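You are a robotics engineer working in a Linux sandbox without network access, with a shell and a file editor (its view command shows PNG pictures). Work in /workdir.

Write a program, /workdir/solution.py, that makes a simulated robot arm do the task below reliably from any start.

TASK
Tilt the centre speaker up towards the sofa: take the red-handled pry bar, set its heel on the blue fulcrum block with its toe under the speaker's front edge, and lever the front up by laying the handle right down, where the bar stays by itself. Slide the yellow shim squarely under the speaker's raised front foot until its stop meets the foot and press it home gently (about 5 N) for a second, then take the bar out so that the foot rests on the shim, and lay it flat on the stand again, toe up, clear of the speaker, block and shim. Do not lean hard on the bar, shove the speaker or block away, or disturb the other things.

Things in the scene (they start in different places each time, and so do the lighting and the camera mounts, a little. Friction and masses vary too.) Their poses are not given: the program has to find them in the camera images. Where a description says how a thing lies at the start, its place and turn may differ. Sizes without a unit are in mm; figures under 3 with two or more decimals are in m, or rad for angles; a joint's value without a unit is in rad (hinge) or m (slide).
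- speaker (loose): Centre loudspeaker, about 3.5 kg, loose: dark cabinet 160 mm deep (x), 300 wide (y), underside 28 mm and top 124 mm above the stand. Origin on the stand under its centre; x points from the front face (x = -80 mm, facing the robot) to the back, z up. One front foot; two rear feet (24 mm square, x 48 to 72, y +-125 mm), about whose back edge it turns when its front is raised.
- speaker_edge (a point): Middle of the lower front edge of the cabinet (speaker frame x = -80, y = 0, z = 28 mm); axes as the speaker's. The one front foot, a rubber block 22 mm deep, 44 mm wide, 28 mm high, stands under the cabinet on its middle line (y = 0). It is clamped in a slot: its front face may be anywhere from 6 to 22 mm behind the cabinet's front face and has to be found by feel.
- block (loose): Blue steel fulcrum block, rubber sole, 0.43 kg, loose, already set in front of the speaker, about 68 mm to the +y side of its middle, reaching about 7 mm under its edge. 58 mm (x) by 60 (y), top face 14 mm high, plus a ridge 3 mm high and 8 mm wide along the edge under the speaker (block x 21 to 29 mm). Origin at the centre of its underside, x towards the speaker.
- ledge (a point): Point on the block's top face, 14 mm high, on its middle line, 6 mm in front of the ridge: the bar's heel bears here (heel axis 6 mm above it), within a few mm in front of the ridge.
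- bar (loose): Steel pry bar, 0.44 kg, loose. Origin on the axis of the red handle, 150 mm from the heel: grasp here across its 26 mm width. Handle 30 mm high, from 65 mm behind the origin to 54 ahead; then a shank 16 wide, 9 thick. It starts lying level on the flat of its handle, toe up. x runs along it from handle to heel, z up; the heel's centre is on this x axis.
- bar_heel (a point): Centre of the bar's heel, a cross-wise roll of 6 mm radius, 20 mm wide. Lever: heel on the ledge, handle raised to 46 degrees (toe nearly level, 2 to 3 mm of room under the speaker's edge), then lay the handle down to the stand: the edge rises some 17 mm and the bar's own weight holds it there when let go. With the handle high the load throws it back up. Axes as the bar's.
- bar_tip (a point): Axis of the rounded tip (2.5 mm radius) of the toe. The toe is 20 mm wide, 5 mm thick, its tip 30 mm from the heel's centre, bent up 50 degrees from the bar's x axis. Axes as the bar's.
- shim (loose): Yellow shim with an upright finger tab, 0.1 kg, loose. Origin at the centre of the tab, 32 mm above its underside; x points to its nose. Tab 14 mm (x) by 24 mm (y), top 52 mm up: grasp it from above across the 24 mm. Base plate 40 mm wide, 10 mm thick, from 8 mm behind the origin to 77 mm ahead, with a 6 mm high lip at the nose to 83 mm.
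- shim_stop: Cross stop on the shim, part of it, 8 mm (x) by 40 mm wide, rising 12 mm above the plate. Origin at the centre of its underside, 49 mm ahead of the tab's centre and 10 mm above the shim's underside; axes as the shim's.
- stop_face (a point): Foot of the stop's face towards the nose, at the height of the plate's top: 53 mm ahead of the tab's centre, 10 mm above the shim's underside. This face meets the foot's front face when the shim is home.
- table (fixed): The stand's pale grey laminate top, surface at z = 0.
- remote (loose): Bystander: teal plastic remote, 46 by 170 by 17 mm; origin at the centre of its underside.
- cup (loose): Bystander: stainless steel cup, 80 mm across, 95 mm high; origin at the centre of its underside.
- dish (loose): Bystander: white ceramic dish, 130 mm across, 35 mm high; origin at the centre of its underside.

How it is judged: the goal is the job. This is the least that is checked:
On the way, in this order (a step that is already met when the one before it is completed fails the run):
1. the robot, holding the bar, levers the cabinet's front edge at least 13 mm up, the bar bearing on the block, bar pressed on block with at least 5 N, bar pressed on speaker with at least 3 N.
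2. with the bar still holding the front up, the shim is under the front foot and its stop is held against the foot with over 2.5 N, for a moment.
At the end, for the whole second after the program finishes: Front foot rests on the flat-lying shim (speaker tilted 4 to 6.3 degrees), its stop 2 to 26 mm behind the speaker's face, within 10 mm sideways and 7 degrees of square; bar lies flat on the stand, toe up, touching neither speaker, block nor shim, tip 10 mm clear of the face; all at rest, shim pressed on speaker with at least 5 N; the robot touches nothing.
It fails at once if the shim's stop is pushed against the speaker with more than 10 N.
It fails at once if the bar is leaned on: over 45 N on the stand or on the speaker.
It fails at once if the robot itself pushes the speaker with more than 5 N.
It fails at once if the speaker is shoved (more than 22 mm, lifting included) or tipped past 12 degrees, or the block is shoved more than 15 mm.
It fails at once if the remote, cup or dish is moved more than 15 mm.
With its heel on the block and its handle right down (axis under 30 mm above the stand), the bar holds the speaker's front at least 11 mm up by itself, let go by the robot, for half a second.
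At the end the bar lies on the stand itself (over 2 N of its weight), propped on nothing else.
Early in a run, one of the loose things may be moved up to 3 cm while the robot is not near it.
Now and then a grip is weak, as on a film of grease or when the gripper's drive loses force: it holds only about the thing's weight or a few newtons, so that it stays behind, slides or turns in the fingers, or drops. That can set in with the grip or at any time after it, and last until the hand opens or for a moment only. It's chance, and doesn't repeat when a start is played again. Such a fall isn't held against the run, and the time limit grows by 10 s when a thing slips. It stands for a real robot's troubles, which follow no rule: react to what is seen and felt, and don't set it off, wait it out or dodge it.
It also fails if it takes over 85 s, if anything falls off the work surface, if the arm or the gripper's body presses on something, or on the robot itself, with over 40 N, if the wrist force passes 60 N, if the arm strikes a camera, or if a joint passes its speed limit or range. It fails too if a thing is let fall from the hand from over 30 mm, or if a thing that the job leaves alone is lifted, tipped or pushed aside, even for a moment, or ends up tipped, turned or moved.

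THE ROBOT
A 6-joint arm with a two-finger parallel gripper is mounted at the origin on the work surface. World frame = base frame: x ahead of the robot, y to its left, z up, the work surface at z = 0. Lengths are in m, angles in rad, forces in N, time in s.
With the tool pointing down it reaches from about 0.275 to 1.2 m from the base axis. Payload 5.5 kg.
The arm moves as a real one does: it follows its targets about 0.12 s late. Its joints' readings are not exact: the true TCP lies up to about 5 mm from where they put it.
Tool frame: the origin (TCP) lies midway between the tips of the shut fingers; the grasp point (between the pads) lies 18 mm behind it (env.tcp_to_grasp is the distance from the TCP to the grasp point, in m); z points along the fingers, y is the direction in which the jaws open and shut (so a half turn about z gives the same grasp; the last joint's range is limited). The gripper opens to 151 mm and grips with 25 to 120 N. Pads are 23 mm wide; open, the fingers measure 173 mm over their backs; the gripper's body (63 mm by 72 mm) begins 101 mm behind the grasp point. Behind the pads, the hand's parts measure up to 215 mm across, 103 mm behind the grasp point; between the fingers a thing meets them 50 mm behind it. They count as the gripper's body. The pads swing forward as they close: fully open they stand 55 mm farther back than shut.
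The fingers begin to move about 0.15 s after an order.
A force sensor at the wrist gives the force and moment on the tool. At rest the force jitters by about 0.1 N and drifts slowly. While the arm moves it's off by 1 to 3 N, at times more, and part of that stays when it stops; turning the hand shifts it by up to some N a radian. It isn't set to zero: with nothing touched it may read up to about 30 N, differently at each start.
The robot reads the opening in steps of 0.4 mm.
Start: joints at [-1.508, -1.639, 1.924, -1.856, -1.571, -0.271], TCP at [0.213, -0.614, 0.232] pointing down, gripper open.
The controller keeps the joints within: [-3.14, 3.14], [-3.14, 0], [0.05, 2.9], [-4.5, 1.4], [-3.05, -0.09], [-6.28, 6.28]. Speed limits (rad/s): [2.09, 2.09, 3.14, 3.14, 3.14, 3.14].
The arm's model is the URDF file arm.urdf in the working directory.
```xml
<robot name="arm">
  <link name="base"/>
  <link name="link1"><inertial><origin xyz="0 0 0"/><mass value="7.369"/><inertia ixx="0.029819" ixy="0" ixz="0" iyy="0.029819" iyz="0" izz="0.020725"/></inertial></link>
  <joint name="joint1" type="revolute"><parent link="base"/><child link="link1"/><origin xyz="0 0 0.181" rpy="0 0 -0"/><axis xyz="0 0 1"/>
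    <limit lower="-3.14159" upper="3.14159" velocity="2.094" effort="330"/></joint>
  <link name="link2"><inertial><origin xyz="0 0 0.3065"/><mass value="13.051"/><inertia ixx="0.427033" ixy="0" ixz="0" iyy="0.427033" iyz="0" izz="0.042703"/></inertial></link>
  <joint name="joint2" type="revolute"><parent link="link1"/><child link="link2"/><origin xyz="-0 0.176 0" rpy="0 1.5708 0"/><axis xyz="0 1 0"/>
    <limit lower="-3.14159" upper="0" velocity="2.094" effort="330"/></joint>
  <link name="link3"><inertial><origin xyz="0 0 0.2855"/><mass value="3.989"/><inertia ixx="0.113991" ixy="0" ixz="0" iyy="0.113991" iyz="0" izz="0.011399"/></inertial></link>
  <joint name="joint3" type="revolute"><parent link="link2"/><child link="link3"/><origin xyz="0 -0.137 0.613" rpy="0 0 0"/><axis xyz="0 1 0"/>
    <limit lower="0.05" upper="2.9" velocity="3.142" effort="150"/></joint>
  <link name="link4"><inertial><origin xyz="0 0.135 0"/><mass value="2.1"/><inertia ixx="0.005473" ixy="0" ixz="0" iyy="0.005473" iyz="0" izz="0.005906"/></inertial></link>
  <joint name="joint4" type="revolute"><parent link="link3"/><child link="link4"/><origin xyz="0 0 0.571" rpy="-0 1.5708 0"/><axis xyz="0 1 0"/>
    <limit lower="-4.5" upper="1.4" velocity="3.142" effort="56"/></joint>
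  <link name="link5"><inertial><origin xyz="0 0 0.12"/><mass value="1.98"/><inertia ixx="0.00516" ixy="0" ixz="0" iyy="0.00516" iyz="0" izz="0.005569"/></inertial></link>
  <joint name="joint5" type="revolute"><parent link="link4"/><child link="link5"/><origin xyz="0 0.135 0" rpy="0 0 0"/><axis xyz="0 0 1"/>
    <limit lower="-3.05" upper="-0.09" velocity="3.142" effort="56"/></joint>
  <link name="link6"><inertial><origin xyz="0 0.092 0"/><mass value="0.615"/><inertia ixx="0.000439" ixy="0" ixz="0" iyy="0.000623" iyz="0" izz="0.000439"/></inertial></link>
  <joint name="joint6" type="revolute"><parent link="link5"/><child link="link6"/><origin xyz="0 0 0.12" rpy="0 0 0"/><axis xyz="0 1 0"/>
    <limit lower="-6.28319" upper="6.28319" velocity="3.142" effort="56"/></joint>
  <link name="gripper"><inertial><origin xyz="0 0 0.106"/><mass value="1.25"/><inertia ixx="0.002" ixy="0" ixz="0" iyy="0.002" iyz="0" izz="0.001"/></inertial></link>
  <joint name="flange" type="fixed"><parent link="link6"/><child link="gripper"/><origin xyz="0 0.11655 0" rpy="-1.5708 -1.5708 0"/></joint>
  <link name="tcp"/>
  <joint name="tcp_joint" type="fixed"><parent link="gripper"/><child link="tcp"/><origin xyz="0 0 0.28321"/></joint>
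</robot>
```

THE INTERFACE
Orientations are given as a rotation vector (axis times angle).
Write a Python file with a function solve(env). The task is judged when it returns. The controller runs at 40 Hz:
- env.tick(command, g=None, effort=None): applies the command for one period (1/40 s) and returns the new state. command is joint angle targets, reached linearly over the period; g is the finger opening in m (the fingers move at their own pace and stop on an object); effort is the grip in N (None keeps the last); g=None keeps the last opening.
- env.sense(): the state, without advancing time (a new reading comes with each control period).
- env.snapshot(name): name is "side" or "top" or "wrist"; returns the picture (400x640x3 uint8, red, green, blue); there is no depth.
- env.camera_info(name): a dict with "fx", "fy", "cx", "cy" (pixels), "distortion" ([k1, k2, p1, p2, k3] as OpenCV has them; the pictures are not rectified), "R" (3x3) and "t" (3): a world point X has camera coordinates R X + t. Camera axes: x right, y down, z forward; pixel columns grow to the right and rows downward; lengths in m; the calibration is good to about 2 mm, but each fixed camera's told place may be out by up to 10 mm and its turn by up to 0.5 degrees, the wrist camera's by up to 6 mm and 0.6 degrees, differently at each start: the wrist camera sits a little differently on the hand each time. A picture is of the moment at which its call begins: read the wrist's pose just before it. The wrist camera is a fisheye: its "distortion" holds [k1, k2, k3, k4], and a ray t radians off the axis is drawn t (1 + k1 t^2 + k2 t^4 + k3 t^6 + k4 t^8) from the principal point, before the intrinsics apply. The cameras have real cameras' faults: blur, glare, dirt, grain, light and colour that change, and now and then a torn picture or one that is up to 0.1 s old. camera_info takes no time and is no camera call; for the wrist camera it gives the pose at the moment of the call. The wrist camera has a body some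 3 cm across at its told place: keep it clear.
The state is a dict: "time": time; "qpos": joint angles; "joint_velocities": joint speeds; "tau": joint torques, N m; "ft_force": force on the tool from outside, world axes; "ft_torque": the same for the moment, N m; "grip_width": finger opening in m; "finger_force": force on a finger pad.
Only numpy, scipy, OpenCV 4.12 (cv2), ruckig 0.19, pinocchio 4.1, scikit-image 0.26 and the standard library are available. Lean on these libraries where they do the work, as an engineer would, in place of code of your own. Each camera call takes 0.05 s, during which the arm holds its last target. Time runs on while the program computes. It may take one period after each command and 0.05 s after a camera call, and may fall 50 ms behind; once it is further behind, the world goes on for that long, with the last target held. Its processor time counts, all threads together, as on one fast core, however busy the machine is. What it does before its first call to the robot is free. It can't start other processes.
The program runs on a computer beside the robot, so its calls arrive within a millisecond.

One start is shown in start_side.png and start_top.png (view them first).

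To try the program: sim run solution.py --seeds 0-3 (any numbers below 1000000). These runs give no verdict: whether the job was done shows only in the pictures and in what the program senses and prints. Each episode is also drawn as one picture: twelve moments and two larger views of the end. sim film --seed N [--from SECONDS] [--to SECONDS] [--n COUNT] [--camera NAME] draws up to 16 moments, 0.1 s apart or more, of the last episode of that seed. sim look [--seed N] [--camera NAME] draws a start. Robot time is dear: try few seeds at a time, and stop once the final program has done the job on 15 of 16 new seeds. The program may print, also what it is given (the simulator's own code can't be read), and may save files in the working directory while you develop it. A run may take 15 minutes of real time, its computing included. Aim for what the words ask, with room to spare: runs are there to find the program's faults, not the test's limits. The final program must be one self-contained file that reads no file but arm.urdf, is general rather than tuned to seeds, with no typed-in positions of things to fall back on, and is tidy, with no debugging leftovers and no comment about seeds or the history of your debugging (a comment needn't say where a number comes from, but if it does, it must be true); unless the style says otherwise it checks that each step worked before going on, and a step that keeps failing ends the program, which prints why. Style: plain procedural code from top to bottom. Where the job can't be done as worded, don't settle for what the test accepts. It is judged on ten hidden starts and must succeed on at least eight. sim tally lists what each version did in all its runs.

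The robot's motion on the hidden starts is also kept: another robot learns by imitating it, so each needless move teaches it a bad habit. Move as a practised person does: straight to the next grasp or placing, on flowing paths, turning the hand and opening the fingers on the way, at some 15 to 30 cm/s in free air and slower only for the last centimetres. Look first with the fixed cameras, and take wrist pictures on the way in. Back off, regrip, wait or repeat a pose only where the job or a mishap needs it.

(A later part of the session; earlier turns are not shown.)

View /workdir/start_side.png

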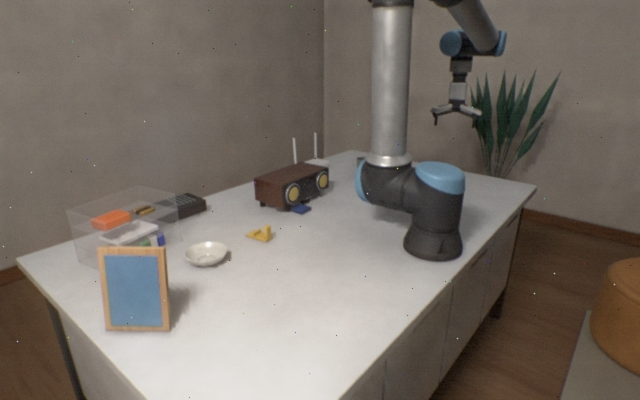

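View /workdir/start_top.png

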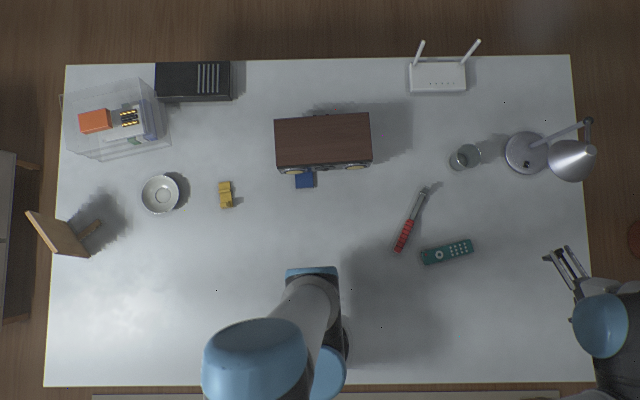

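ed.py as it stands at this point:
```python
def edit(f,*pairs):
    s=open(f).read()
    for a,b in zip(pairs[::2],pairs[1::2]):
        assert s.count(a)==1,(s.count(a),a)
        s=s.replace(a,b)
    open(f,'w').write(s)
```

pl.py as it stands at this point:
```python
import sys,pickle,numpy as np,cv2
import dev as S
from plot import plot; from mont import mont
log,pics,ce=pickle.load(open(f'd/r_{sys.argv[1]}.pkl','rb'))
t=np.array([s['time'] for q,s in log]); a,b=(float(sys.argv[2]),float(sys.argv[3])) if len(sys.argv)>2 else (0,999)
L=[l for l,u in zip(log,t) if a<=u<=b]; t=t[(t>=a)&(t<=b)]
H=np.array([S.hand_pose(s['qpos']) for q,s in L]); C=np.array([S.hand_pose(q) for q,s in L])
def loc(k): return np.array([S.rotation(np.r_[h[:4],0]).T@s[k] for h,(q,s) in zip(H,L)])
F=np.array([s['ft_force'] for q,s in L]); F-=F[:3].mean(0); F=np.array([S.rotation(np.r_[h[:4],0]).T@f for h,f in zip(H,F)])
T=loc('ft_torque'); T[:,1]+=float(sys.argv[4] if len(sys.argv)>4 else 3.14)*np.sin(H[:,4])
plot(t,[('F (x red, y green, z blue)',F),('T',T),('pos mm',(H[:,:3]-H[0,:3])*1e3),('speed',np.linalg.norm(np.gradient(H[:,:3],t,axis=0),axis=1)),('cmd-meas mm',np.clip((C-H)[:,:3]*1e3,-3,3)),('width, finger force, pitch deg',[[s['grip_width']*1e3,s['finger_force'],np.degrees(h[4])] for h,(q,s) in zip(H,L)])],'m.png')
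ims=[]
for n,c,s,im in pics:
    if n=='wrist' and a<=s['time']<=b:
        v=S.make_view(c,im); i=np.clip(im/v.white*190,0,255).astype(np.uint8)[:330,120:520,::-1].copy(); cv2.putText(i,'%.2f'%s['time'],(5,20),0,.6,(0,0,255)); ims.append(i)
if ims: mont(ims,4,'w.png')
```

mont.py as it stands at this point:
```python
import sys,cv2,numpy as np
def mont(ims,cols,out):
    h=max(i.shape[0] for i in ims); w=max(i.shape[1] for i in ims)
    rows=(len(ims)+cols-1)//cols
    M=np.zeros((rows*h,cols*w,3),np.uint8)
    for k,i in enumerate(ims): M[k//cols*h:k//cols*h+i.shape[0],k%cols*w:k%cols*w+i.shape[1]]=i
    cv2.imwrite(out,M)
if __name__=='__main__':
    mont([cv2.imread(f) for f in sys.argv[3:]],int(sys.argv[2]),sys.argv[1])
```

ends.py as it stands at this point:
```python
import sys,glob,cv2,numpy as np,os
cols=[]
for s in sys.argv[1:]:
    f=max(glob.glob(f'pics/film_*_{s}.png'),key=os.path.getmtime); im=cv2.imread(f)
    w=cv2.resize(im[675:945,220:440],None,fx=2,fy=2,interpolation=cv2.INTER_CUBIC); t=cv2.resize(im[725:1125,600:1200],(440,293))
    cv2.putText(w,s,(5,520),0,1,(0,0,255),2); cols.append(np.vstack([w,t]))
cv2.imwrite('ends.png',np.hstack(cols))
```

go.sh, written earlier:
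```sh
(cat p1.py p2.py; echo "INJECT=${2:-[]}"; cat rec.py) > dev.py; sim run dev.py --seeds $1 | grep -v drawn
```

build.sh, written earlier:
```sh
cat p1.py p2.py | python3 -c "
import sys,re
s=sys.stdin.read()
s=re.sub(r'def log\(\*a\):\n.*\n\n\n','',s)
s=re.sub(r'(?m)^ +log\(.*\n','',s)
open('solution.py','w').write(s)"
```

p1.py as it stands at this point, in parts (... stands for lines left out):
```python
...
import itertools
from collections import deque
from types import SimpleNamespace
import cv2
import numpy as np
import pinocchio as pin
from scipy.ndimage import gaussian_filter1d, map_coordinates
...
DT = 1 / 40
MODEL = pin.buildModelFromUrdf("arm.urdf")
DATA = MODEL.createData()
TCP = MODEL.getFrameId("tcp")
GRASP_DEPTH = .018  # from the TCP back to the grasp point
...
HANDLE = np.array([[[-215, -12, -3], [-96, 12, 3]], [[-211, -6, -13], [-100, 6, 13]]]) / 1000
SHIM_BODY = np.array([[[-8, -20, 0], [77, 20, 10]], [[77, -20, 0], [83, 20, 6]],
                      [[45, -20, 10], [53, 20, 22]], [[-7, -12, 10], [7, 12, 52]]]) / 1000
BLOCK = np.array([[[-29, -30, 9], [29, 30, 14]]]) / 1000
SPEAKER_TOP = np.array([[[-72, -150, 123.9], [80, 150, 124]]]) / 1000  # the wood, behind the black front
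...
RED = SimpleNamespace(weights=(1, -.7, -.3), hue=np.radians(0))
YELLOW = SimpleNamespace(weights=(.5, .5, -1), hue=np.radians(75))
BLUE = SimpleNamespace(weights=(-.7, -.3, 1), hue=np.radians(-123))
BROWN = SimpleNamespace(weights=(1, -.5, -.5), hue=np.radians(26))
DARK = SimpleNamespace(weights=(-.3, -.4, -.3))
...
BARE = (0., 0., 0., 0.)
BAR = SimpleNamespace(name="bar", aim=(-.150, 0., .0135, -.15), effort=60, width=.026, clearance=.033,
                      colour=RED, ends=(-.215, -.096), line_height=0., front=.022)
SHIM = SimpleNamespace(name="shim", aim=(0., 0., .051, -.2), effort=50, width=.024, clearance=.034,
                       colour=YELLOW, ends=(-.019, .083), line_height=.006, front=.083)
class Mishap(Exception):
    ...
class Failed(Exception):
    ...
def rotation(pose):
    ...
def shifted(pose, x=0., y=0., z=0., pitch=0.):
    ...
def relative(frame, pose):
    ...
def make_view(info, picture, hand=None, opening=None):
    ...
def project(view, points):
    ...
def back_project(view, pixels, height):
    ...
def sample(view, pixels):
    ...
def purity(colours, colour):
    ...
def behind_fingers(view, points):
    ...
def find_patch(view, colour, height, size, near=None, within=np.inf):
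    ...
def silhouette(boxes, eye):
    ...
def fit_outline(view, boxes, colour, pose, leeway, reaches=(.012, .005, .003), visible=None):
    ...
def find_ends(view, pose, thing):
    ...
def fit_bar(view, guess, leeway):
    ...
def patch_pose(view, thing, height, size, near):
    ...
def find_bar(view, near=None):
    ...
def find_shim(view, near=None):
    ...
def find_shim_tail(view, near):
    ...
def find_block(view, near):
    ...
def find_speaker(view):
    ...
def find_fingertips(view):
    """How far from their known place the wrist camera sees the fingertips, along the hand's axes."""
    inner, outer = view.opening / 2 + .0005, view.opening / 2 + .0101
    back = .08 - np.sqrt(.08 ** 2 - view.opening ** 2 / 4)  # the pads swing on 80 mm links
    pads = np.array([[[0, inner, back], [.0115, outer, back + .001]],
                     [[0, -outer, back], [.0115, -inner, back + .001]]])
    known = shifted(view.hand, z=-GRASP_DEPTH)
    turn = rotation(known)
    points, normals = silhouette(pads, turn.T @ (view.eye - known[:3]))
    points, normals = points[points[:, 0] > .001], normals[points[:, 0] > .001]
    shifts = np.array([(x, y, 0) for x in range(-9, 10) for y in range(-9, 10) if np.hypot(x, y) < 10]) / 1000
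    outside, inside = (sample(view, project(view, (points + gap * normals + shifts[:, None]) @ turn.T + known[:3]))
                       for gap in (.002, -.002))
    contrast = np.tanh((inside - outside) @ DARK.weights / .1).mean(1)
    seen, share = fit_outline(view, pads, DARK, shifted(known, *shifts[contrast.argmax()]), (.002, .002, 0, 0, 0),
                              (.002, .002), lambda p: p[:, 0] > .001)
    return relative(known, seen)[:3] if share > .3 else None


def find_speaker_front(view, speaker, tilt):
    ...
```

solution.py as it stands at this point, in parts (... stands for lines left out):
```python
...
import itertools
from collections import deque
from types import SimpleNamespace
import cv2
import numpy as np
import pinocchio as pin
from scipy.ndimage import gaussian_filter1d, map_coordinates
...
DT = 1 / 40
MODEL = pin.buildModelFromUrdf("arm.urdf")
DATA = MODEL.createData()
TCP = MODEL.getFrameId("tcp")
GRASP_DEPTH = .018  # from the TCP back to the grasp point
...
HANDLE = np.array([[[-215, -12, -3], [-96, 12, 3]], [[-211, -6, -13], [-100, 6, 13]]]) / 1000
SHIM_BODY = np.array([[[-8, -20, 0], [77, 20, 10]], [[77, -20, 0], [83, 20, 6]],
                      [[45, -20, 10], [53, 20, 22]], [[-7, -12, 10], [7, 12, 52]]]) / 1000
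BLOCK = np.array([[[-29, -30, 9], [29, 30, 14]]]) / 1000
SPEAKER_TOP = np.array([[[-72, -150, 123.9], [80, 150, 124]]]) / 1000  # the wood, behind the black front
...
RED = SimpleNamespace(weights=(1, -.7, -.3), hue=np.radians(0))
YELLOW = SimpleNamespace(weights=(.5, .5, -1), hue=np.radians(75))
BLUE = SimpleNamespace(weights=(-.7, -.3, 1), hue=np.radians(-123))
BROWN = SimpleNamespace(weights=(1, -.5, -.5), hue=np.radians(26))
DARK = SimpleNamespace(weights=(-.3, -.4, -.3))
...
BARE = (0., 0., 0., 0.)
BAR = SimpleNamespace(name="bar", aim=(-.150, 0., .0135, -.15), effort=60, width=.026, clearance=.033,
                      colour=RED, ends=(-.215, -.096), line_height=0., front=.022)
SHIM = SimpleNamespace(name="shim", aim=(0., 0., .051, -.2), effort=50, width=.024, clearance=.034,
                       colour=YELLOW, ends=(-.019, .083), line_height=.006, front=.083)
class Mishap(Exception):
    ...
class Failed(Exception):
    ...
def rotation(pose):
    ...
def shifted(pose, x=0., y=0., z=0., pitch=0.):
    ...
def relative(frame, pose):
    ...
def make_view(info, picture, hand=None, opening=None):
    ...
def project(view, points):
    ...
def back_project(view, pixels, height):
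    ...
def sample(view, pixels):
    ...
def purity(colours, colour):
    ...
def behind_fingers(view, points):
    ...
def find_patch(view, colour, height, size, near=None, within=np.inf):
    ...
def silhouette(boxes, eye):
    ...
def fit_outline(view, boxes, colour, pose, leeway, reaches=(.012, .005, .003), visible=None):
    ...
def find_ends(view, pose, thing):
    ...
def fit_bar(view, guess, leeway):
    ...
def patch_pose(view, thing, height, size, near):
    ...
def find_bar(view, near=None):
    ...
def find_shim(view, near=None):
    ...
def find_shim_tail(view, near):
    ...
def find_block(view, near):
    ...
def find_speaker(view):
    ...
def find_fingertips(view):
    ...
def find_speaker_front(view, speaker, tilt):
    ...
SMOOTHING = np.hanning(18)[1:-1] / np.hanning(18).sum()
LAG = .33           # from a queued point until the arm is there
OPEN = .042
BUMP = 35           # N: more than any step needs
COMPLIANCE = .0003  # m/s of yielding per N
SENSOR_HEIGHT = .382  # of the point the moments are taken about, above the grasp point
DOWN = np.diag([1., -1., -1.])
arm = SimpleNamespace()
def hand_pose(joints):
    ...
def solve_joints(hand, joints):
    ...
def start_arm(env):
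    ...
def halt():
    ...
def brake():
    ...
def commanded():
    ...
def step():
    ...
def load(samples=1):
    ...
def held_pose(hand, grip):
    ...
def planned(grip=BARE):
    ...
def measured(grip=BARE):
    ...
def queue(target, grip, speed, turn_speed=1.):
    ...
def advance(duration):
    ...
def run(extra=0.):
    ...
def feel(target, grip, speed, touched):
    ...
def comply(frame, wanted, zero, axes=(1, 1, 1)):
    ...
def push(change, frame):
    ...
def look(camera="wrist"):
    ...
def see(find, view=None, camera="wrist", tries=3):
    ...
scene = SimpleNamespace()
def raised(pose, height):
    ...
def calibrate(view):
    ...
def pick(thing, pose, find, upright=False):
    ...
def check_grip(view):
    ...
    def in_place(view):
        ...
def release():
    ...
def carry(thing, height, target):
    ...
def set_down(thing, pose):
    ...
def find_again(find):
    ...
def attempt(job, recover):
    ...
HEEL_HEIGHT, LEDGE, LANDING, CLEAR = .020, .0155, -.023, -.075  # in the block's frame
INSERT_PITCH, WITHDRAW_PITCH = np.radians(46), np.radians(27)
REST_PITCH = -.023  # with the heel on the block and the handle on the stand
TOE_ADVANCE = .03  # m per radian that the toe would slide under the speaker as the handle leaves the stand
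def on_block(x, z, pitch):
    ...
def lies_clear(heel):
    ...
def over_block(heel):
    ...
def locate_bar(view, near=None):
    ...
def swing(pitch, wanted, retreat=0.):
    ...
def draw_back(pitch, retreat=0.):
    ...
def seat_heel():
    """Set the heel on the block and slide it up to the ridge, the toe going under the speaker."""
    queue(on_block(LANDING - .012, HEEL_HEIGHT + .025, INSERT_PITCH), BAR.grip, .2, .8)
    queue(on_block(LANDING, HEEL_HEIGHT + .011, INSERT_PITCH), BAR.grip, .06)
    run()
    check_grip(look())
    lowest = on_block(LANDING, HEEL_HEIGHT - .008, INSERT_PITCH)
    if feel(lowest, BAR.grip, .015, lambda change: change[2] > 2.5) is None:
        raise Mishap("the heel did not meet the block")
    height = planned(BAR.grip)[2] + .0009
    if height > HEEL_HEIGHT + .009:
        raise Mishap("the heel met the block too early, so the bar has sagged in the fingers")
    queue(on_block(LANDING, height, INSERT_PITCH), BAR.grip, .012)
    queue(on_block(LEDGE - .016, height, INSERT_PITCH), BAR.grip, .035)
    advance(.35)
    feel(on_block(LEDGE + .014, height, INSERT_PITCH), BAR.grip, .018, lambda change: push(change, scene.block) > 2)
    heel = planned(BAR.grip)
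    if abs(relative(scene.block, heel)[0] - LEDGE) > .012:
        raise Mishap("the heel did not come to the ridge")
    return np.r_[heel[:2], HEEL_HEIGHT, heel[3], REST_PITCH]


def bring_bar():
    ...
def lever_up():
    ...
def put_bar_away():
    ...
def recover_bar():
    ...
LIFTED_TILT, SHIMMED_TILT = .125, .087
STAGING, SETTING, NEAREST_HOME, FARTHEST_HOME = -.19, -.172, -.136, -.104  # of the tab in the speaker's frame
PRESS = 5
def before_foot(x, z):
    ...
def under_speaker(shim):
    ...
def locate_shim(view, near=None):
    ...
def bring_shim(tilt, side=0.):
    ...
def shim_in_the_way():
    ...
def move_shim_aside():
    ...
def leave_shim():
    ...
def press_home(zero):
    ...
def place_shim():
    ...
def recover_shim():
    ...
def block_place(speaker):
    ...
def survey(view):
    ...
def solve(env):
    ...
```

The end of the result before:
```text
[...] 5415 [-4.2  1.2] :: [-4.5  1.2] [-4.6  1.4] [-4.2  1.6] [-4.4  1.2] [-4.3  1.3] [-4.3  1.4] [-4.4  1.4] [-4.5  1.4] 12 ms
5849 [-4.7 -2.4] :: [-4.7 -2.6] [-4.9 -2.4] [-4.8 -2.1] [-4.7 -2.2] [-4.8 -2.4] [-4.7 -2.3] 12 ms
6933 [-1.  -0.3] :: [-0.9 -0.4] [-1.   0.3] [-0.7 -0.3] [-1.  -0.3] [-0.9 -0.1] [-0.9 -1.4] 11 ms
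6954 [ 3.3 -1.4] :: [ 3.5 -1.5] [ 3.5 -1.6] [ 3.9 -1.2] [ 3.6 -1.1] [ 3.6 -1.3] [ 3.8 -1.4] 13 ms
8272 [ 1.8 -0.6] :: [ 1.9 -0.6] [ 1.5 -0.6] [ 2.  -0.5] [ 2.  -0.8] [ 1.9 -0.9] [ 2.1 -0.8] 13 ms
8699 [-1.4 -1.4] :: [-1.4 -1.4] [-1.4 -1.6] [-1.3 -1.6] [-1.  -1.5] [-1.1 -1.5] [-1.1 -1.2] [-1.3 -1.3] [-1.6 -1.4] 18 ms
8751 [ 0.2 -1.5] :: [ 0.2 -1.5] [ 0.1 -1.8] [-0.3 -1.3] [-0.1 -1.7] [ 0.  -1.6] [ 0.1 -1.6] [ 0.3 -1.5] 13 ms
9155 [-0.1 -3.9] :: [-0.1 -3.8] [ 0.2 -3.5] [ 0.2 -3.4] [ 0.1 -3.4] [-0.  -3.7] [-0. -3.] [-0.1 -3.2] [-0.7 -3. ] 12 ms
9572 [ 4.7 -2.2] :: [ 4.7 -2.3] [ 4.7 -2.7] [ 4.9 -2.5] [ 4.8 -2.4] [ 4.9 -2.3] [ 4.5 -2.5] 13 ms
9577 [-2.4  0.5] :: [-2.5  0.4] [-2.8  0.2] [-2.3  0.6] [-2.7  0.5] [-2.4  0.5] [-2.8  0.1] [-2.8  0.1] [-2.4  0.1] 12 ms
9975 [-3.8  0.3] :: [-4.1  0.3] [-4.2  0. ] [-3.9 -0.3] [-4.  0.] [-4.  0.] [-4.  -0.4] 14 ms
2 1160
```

```bash
cd /workdir && python3 - <<'EOF'
from ed import edit
edit('p2.py','''        raise Mishap("the heel did not meet the block")''','''        arm.camera_error = None  # it may be wrong, so have it measured afresh
        raise Mishap("the heel did not meet the block")''')
edit('p1.py','''    """How far from their known place the wrist camera sees the fingertips, along the hand's axes."""''',
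'''    """How far from their known place the wrist camera sees the fingertips, along the hand's axes.

    All likely shifts are searched before the fine fit, as the fingers have other edges close by.
    """''')
EOF
bash build.sh; bash go.sh 307 | cut -c1-160
```

```text
seed 307: ran (44.08 s)
  peaks (forces smoothed over 0.04 s; joint_speed as a share of its limit): {'wrist_N': 17.45, 'joint_speed': 0.34}
  printed:
      3.45 held [-2.5  0.5]
      3.45 bar [ 0.5218 -0.2944  0.015   0.217   0.    ] cam [ 0.0041 -0.0072  0.0001]
    3.6 s: the grip on the bar slackened
      4.25 set down at 0.01629000226556089
      5.10 set down at 0.010469308360961018
      8.03 held [-2.   0.5]
      8.03 bar [ 0.5235 -0.2924  0.015   0.2224  0.    ] cam [ 0.0041 -0.0072  0.0001]
    8.2 s: the grip on the bar slackened
      9.50 set down at 0.004238448228063633
      12.38 held [-2.   0.5]
      12.38 bar [ 0.5226 -0.2913  0.015   0.225   0.    ] cam [ 0.0041 -0.0072  0.0001]
      12.95 ends [-0.5  0. ]
      14.22 ends [0.  0.5]
      14.22 block [0.6244 0.0054 0.     0.2021 0.    ] [ 0.0031 -0.0085  0.      0.0443  0.    ]
      15.62 ends [-1.  1.]
      16.60 touch [-0.0232  0.0001  0.0215  0.0001  0.8033]
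      18.27 ridge [0.0104 0.0001 0.0222 0.0002 0.8034]
      21.00 down [ 0.0097 -0.      0.0212 -0.0004 -0.0261] -0.032540113327972825
      21.77 rests [ 0.0082  0.0009  0.02   -0.0019 -0.023 ]
      24.85 held [17.5 -1. ]
      24.85 shim [0.5024 0.2925 0.     0.2838 0.    ]
      25.50 ends [0.5 0. ]
      27.38 ends [-2.   0.5]
      27.38 speaker [-0.0101  0.0006  0.      0.0572  0.    ] -0.004588839255498751
      28.70 touch [-0.172   0.      0.0009  0.      0.0001]
      32.55 stop [-0.1229  0.0001  0.0014 -0.      0.0002]
      34.23 pressed [0.0006 0.0001 0.0004 0.     0.    ]
      37.25 held [-1.   1.5]
      37.25 bar [ 0.0081  0.0001  0.0206 -0.0102 -0.023 ]
      38.85 resting (array([-0.0053,  0.0035,  0.    , -0.0039,  0.    ]), np.float64(0.0014466332345771486))
      38.85 ends [0.  0.5]
      40.48 set down at 0.0007966438673625911
      41.45 laid [-0.0784  0.0016  0.015   0.0031  0.    ]
    Done: the speaker rests on the shim and the bar lies on the stand.
    block moved [-0.0021 -0.0198  0.0257]
    END 41.5s stop behind face 12.1 side 0.8 yaw 1.0 deg (fit 0.95) top dz -2.8; speaker moved since [-0.0002  0.0011 -0.0003]
    d/r_0494.pkl
1 run
```

```bash
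cd /workdir && python3 pl.py 0494 2.5 14 3.29; cp m.png m1.png; python3 pl.py 0494 14 50 3.29; sim tally | tail -2
```

View /workdir/m1.png

View /workdir/w.png

```text
version 21, dev.py: 1 runs, on seeds 307; peak wrist force 17 N, highest fall 0 mm, largest shift of a thing to be left alone 10 mm
The program as it stands hasn't run.
```

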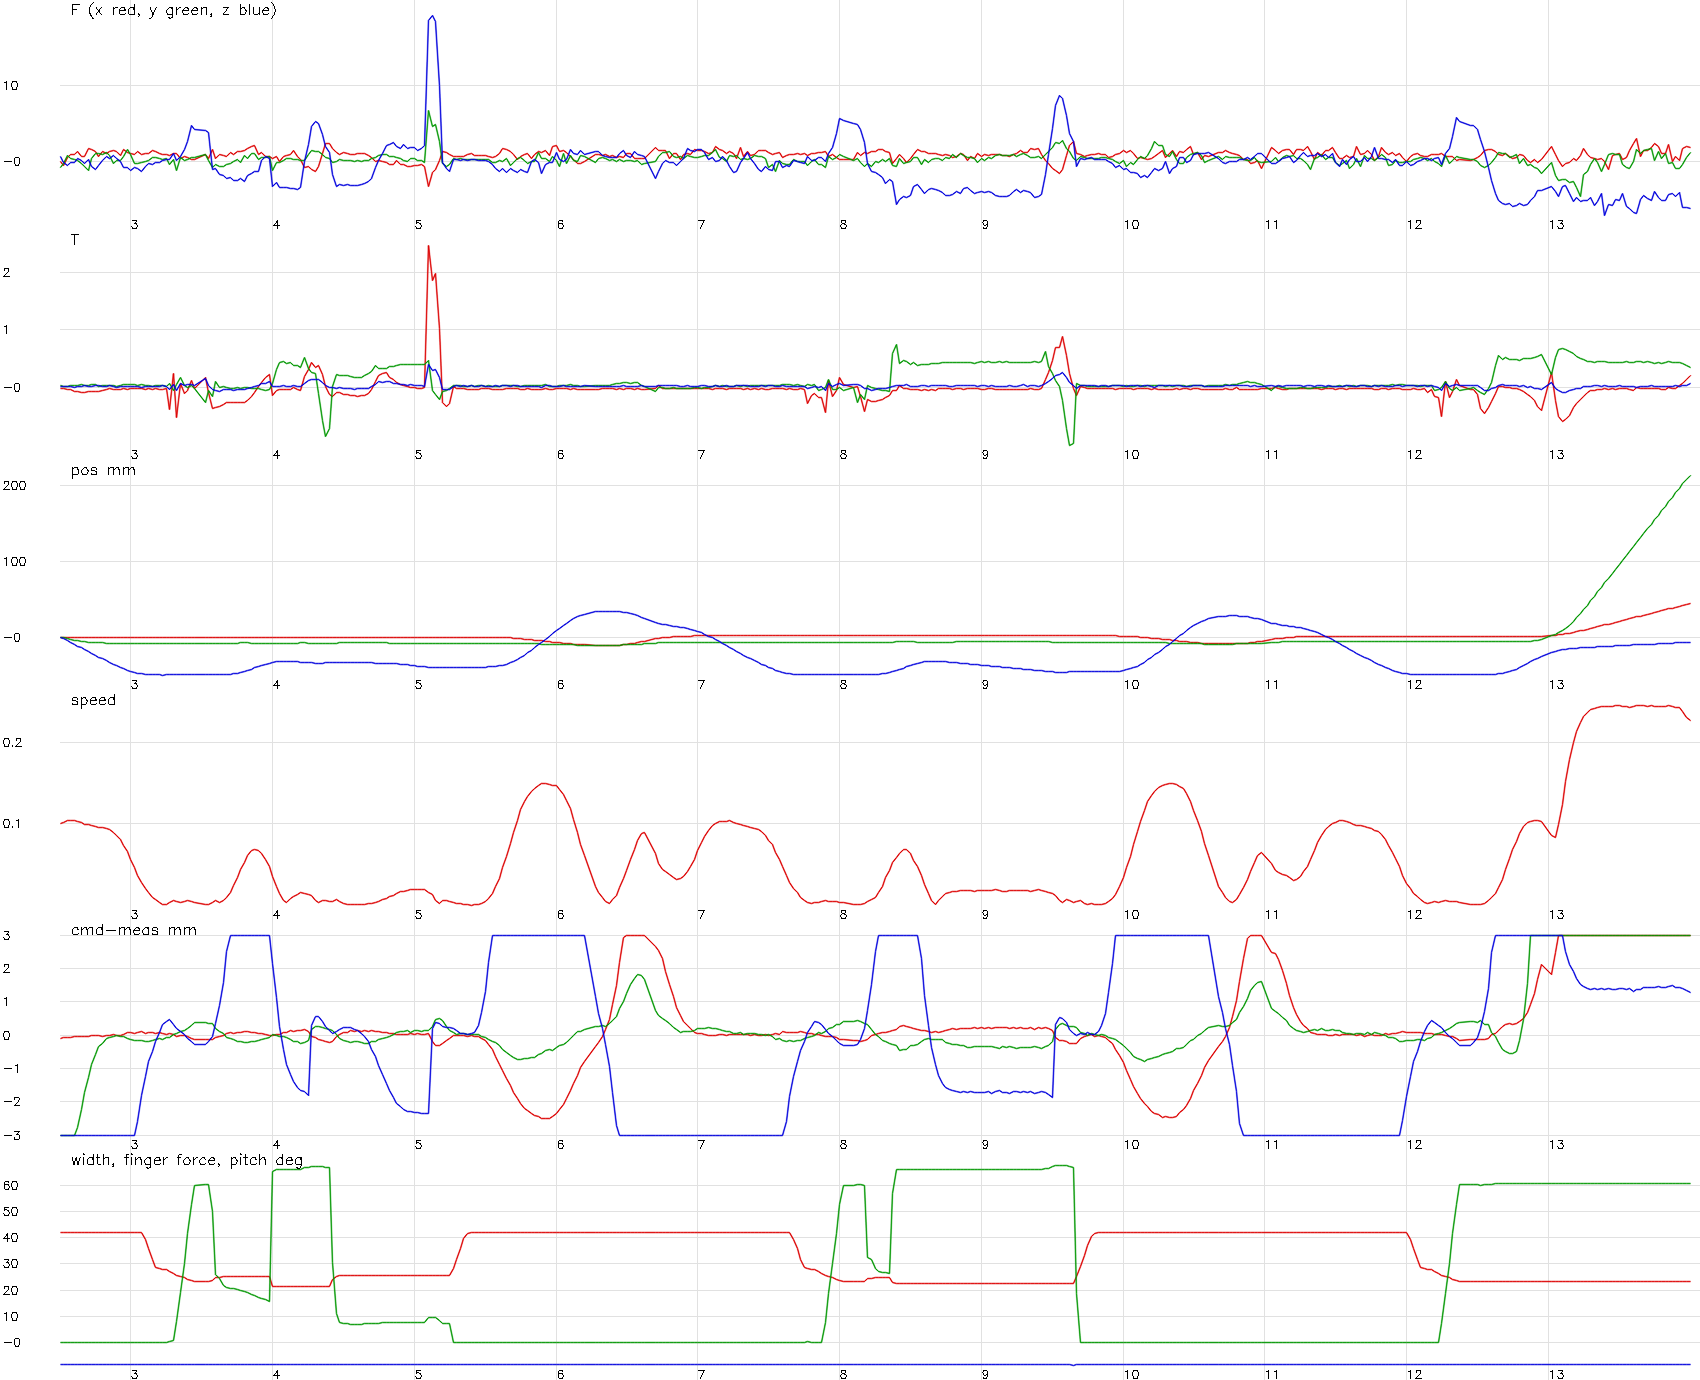

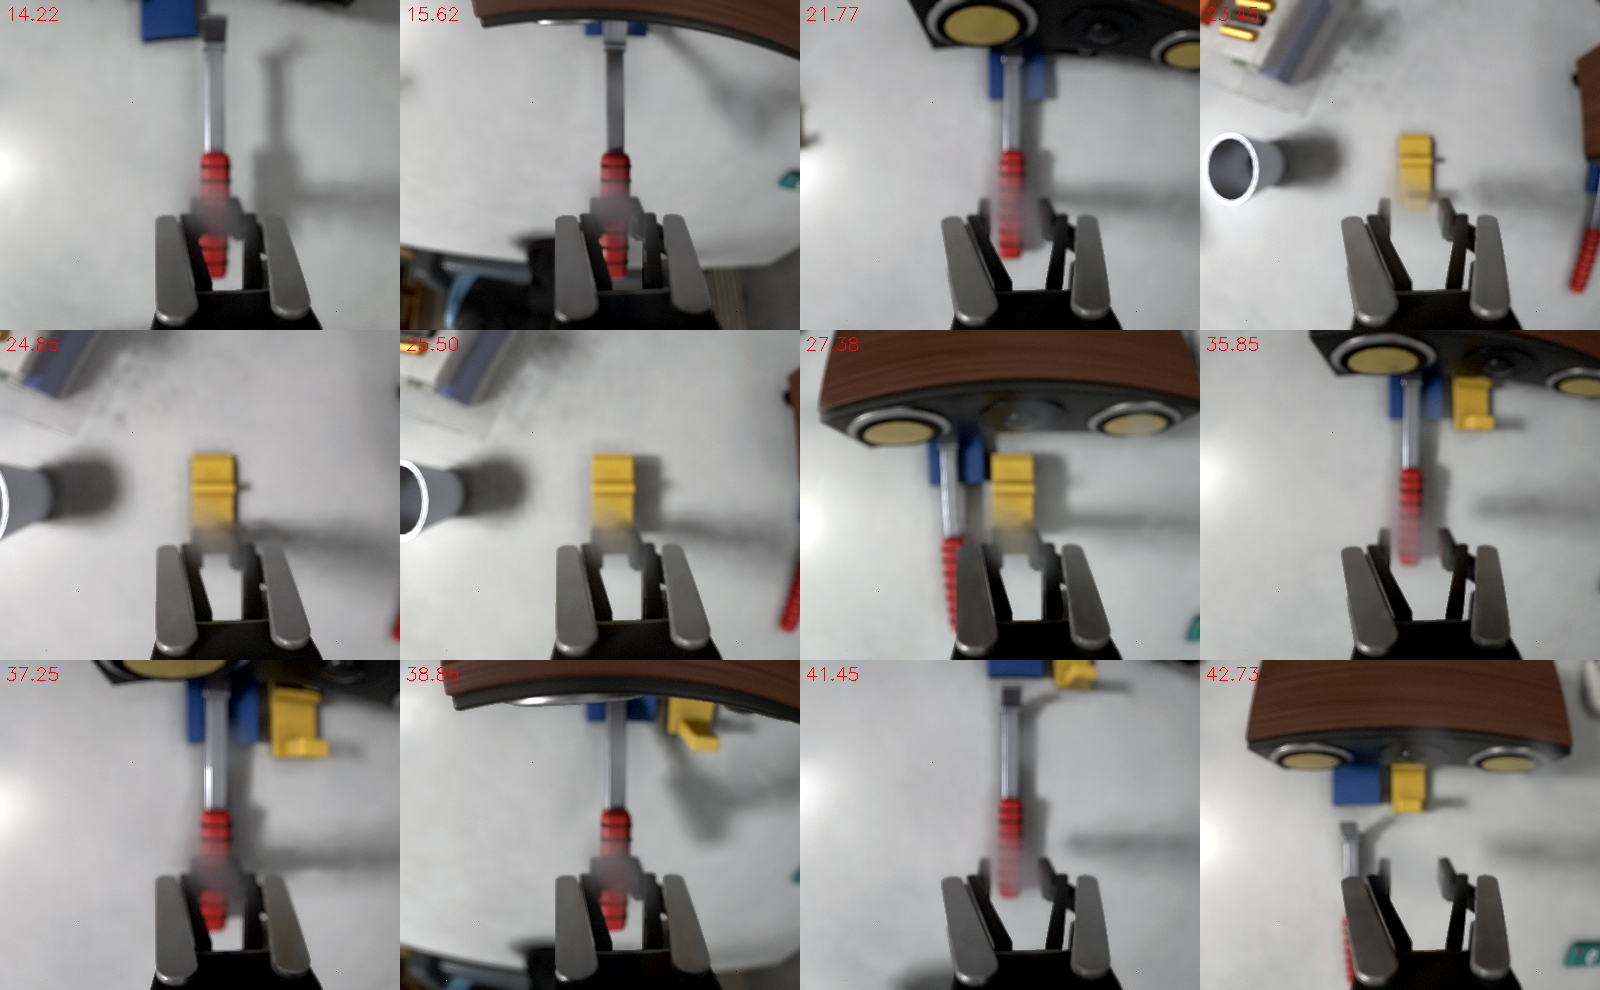

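```bash
cd /workdir && cat > t24.py <<'EOF'
import sys,pickle,numpy as np,cv2,glob
import dev as S
from mont import mont
np.set_printoptions(precision=4,suppress=True,linewidth=200)
log,pics,ce=pickle.load(open('d/r_0494.pkl','rb'))
b0=np.array([0.6244,0.0054,0,0.2021,0]); ims=[]
for n,c,s,im in pics:
    if round(s['time'],1) not in (14.2,41.5,41.4,42.7): continue
    view=S.make_view(c,im,S.hand_pose(s['qpos']),s['grip_width']); view.eye-=S.rotation(view.hand)@ce
    b=S.find_block(view,b0); print(s['time'],b is not None and S.relative(b0,b))
    cx,cy=S.project(view,b0[None,:3])[0]; x0,y0=int(cx-65),max(0,int(cy-45));k=6
    i=cv2.resize(np.clip(im/view.white*190,0,255).astype(np.uint8)[y0:y0+90,x0:x0+130,::-1],None,fx=k,fy=k,interpolation=cv2.INTER_CUBIC)
    for pose,col in((b0,(0,255,0)),(b,(0,255,255))):
        if pose is None: continue
        R=S.rotation(pose);p,_=S.silhouette(S.BLOCK,R.T@(view.eye-pose[:3]))
        for u in S.project(view,p[p[:,0]<0]@R.T+pose[:3]): cv2.circle(i,tuple(((u-[x0,y0]+.5)*k).astype(int)),2,col,-1)
    ims.append(i)
mont(ims,2,'w.png')
EOF
python3 t24.py
```

View /workdir/w.png

```text
14.225 [0.     0.     0.     0.0043 0.    ]
41.45 [ 0.0004 -0.0039  0.      0.0237  0.    ]
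42.725 [-0.0021 -0.0198  0.      0.0257  0.    ]
```

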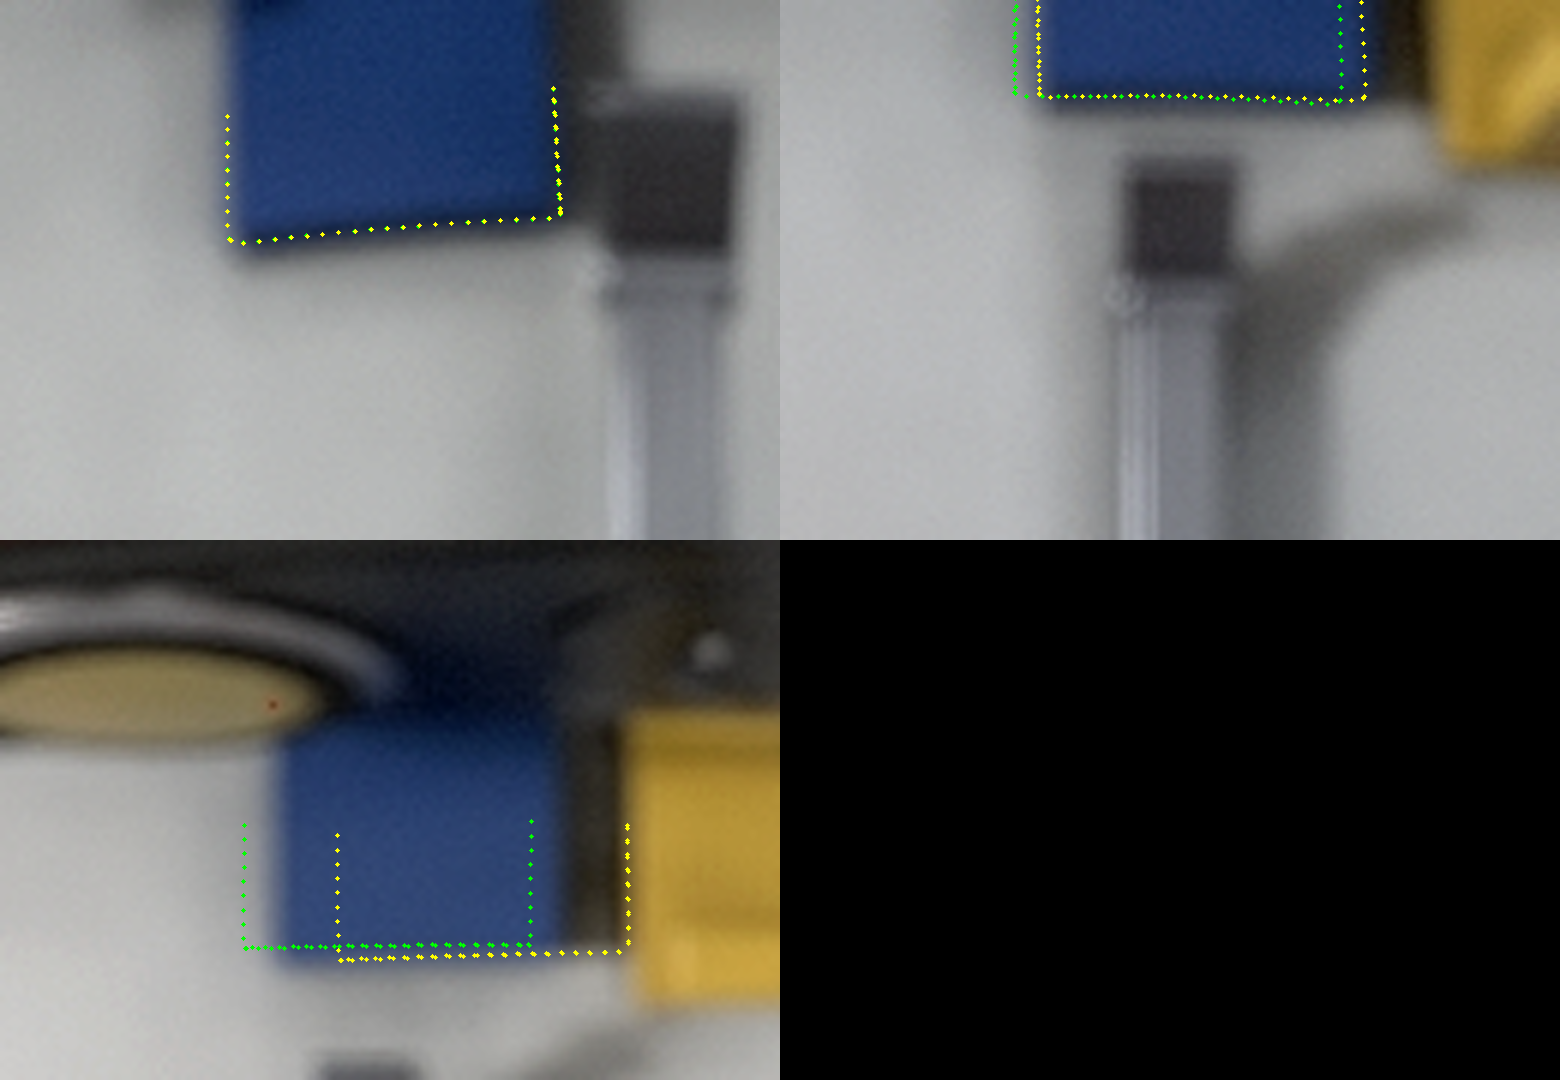

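```bash
cd /workdir && md5sum solution.py; sim run solution.py --seeds 400-403 | grep -v drawn | sed -E 's/\(forces smoothed.*limit\)//'; python3 ends.py 400 401 402 403; sim tally | tail -1
```

View /workdir/ends.png

```text
f078d18c2568cae5d962dc7d29f56f59  solution.py
seed 400: ran (36.1 s)
  peaks : {'wrist_N': 18.54, 'joint_speed': 0.4}
  printed:
    Done: the speaker rests on the shim and the bar lies on the stand.
seed 401: ran (35.0 s)
  peaks : {'wrist_N': 15.63, 'joint_speed': 0.35}
  printed:
    Done: the speaker rests on the shim and the bar lies on the stand.
seed 402: ran (46.73 s)
  peaks : {'wrist_N': 16.66, 'joint_speed': 0.43}
  printed:
    5.7 s: the grip on the bar slackened
    10.1 s: the grip on the bar slackened
    Done: the speaker rests on the shim and the bar lies on the stand.
seed 403: ran (43.65 s)
  peaks : {'wrist_N': 21.47, 'joint_speed': 0.51}
  printed:
    15.8 s: the grip on the shim slackened
    22.8 s: the shim does not sit flat on the stand
    Done: the speaker rests on the shim and the bar lies on the stand.
4 run
version 22, solution.py as it stands: 4 runs, on seeds 400-403; peak wrist force 22 N, highest fall 0 mm, largest shift of a thing to be left alone 11 mm
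```

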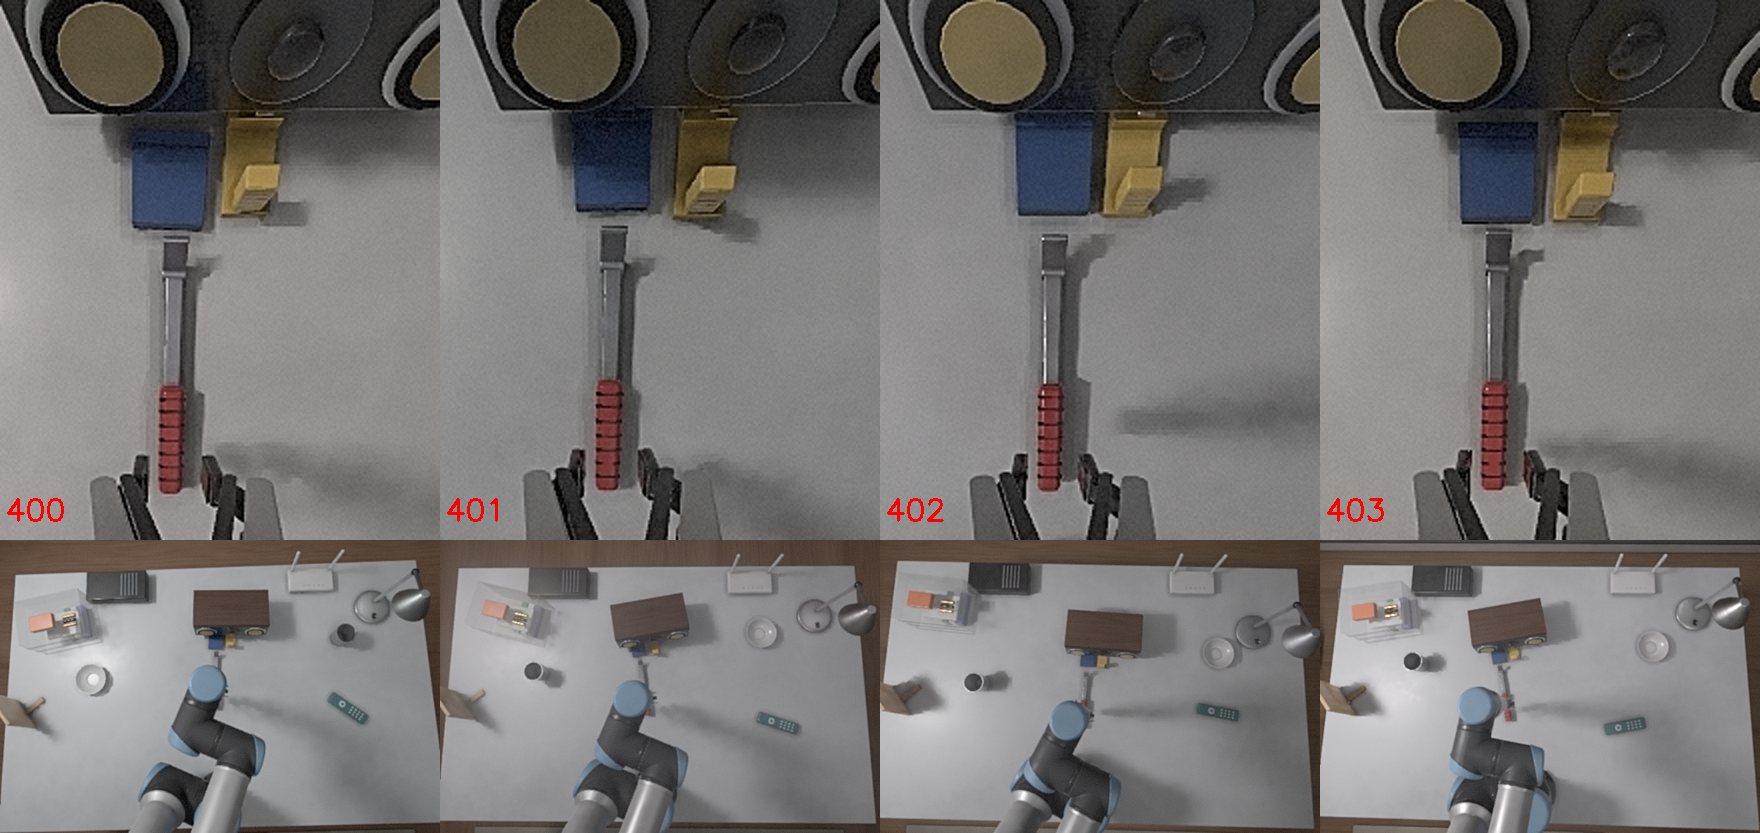

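```bash
cd /workdir && bash go.sh 403 "[(2,0.15,0.2,-0.0012)]" | cut -c1-160 | tail -32
```

```text
      4.00 ends [0.  0.5]
      5.60 ends [0.  0.5]
      5.60 block [0.5636 0.1646 0.     0.2017 0.    ] [0.0051 0.0071 0.     0.0485 0.    ]
      7.00 ends [-2.   0.5]
      7.95 touch [-0.0232  0.0001  0.0219  0.0001  0.8032]
      9.68 ridge [0.0113 0.     0.0225 0.0001 0.8033]
      12.35 down [ 0.0103 -0.0001  0.0214 -0.0002 -0.0273] -0.03650926812139357
      13.12 rests [ 0.0102 -0.0002  0.02   -0.0037 -0.023 ]
      15.60 held [5.5 0.5]
      15.60 shim [ 0.3575  0.2543  0.     -0.125   0.    ]
    15.9 s: the grip on the shim slackened
      17.00 set down at 0.010748483503406396
      17.65 set down at 0.009487294531288853
      20.60 held [ 4. -1.]
      20.60 shim [ 0.3591  0.2543  0.     -0.1255  0.    ]
      21.25 ends [0. 0.]
      22.48 ends [0. 1.]
      22.48 speaker [-0.0099  0.0034  0.      0.0499  0.    ] -0.0005669008439001932
      23.75 touch [-0.172  -0.      0.0012 -0.      0.    ]
      28.23 stop [-0.1196  0.      0.0017 -0.      0.0001]
      30.02 pressed [0.0008 0.0001 0.0005 0.     0.    ]
      33.02 held [-3.   0.5]
      33.02 bar [ 0.0095 -0.      0.0206 -0.0039 -0.023 ]
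      34.62 resting (array([-0.0038,  0.0016,  0.    , -0.0022,  0.    ]), np.float64(-0.0002760303440371356))
      34.62 ends [-0.5 -0.5]
      36.25 set down at 0.0008045656631121417
      37.25 laid [-0.0759  0.0001  0.015  -0.002   0.    ]
    Done: the speaker rests on the shim and the bar lies on the stand.
    block moved [-0.0074 -0.0006  0.0052]
    END 37.2s stop behind face 16.3 side -0.2 yaw 1.0 deg (fit 0.96) top dz -1.1; speaker moved since [ 0.0004  0.0001 -0.0043]
    d/r_4777.pkl
1 run
```

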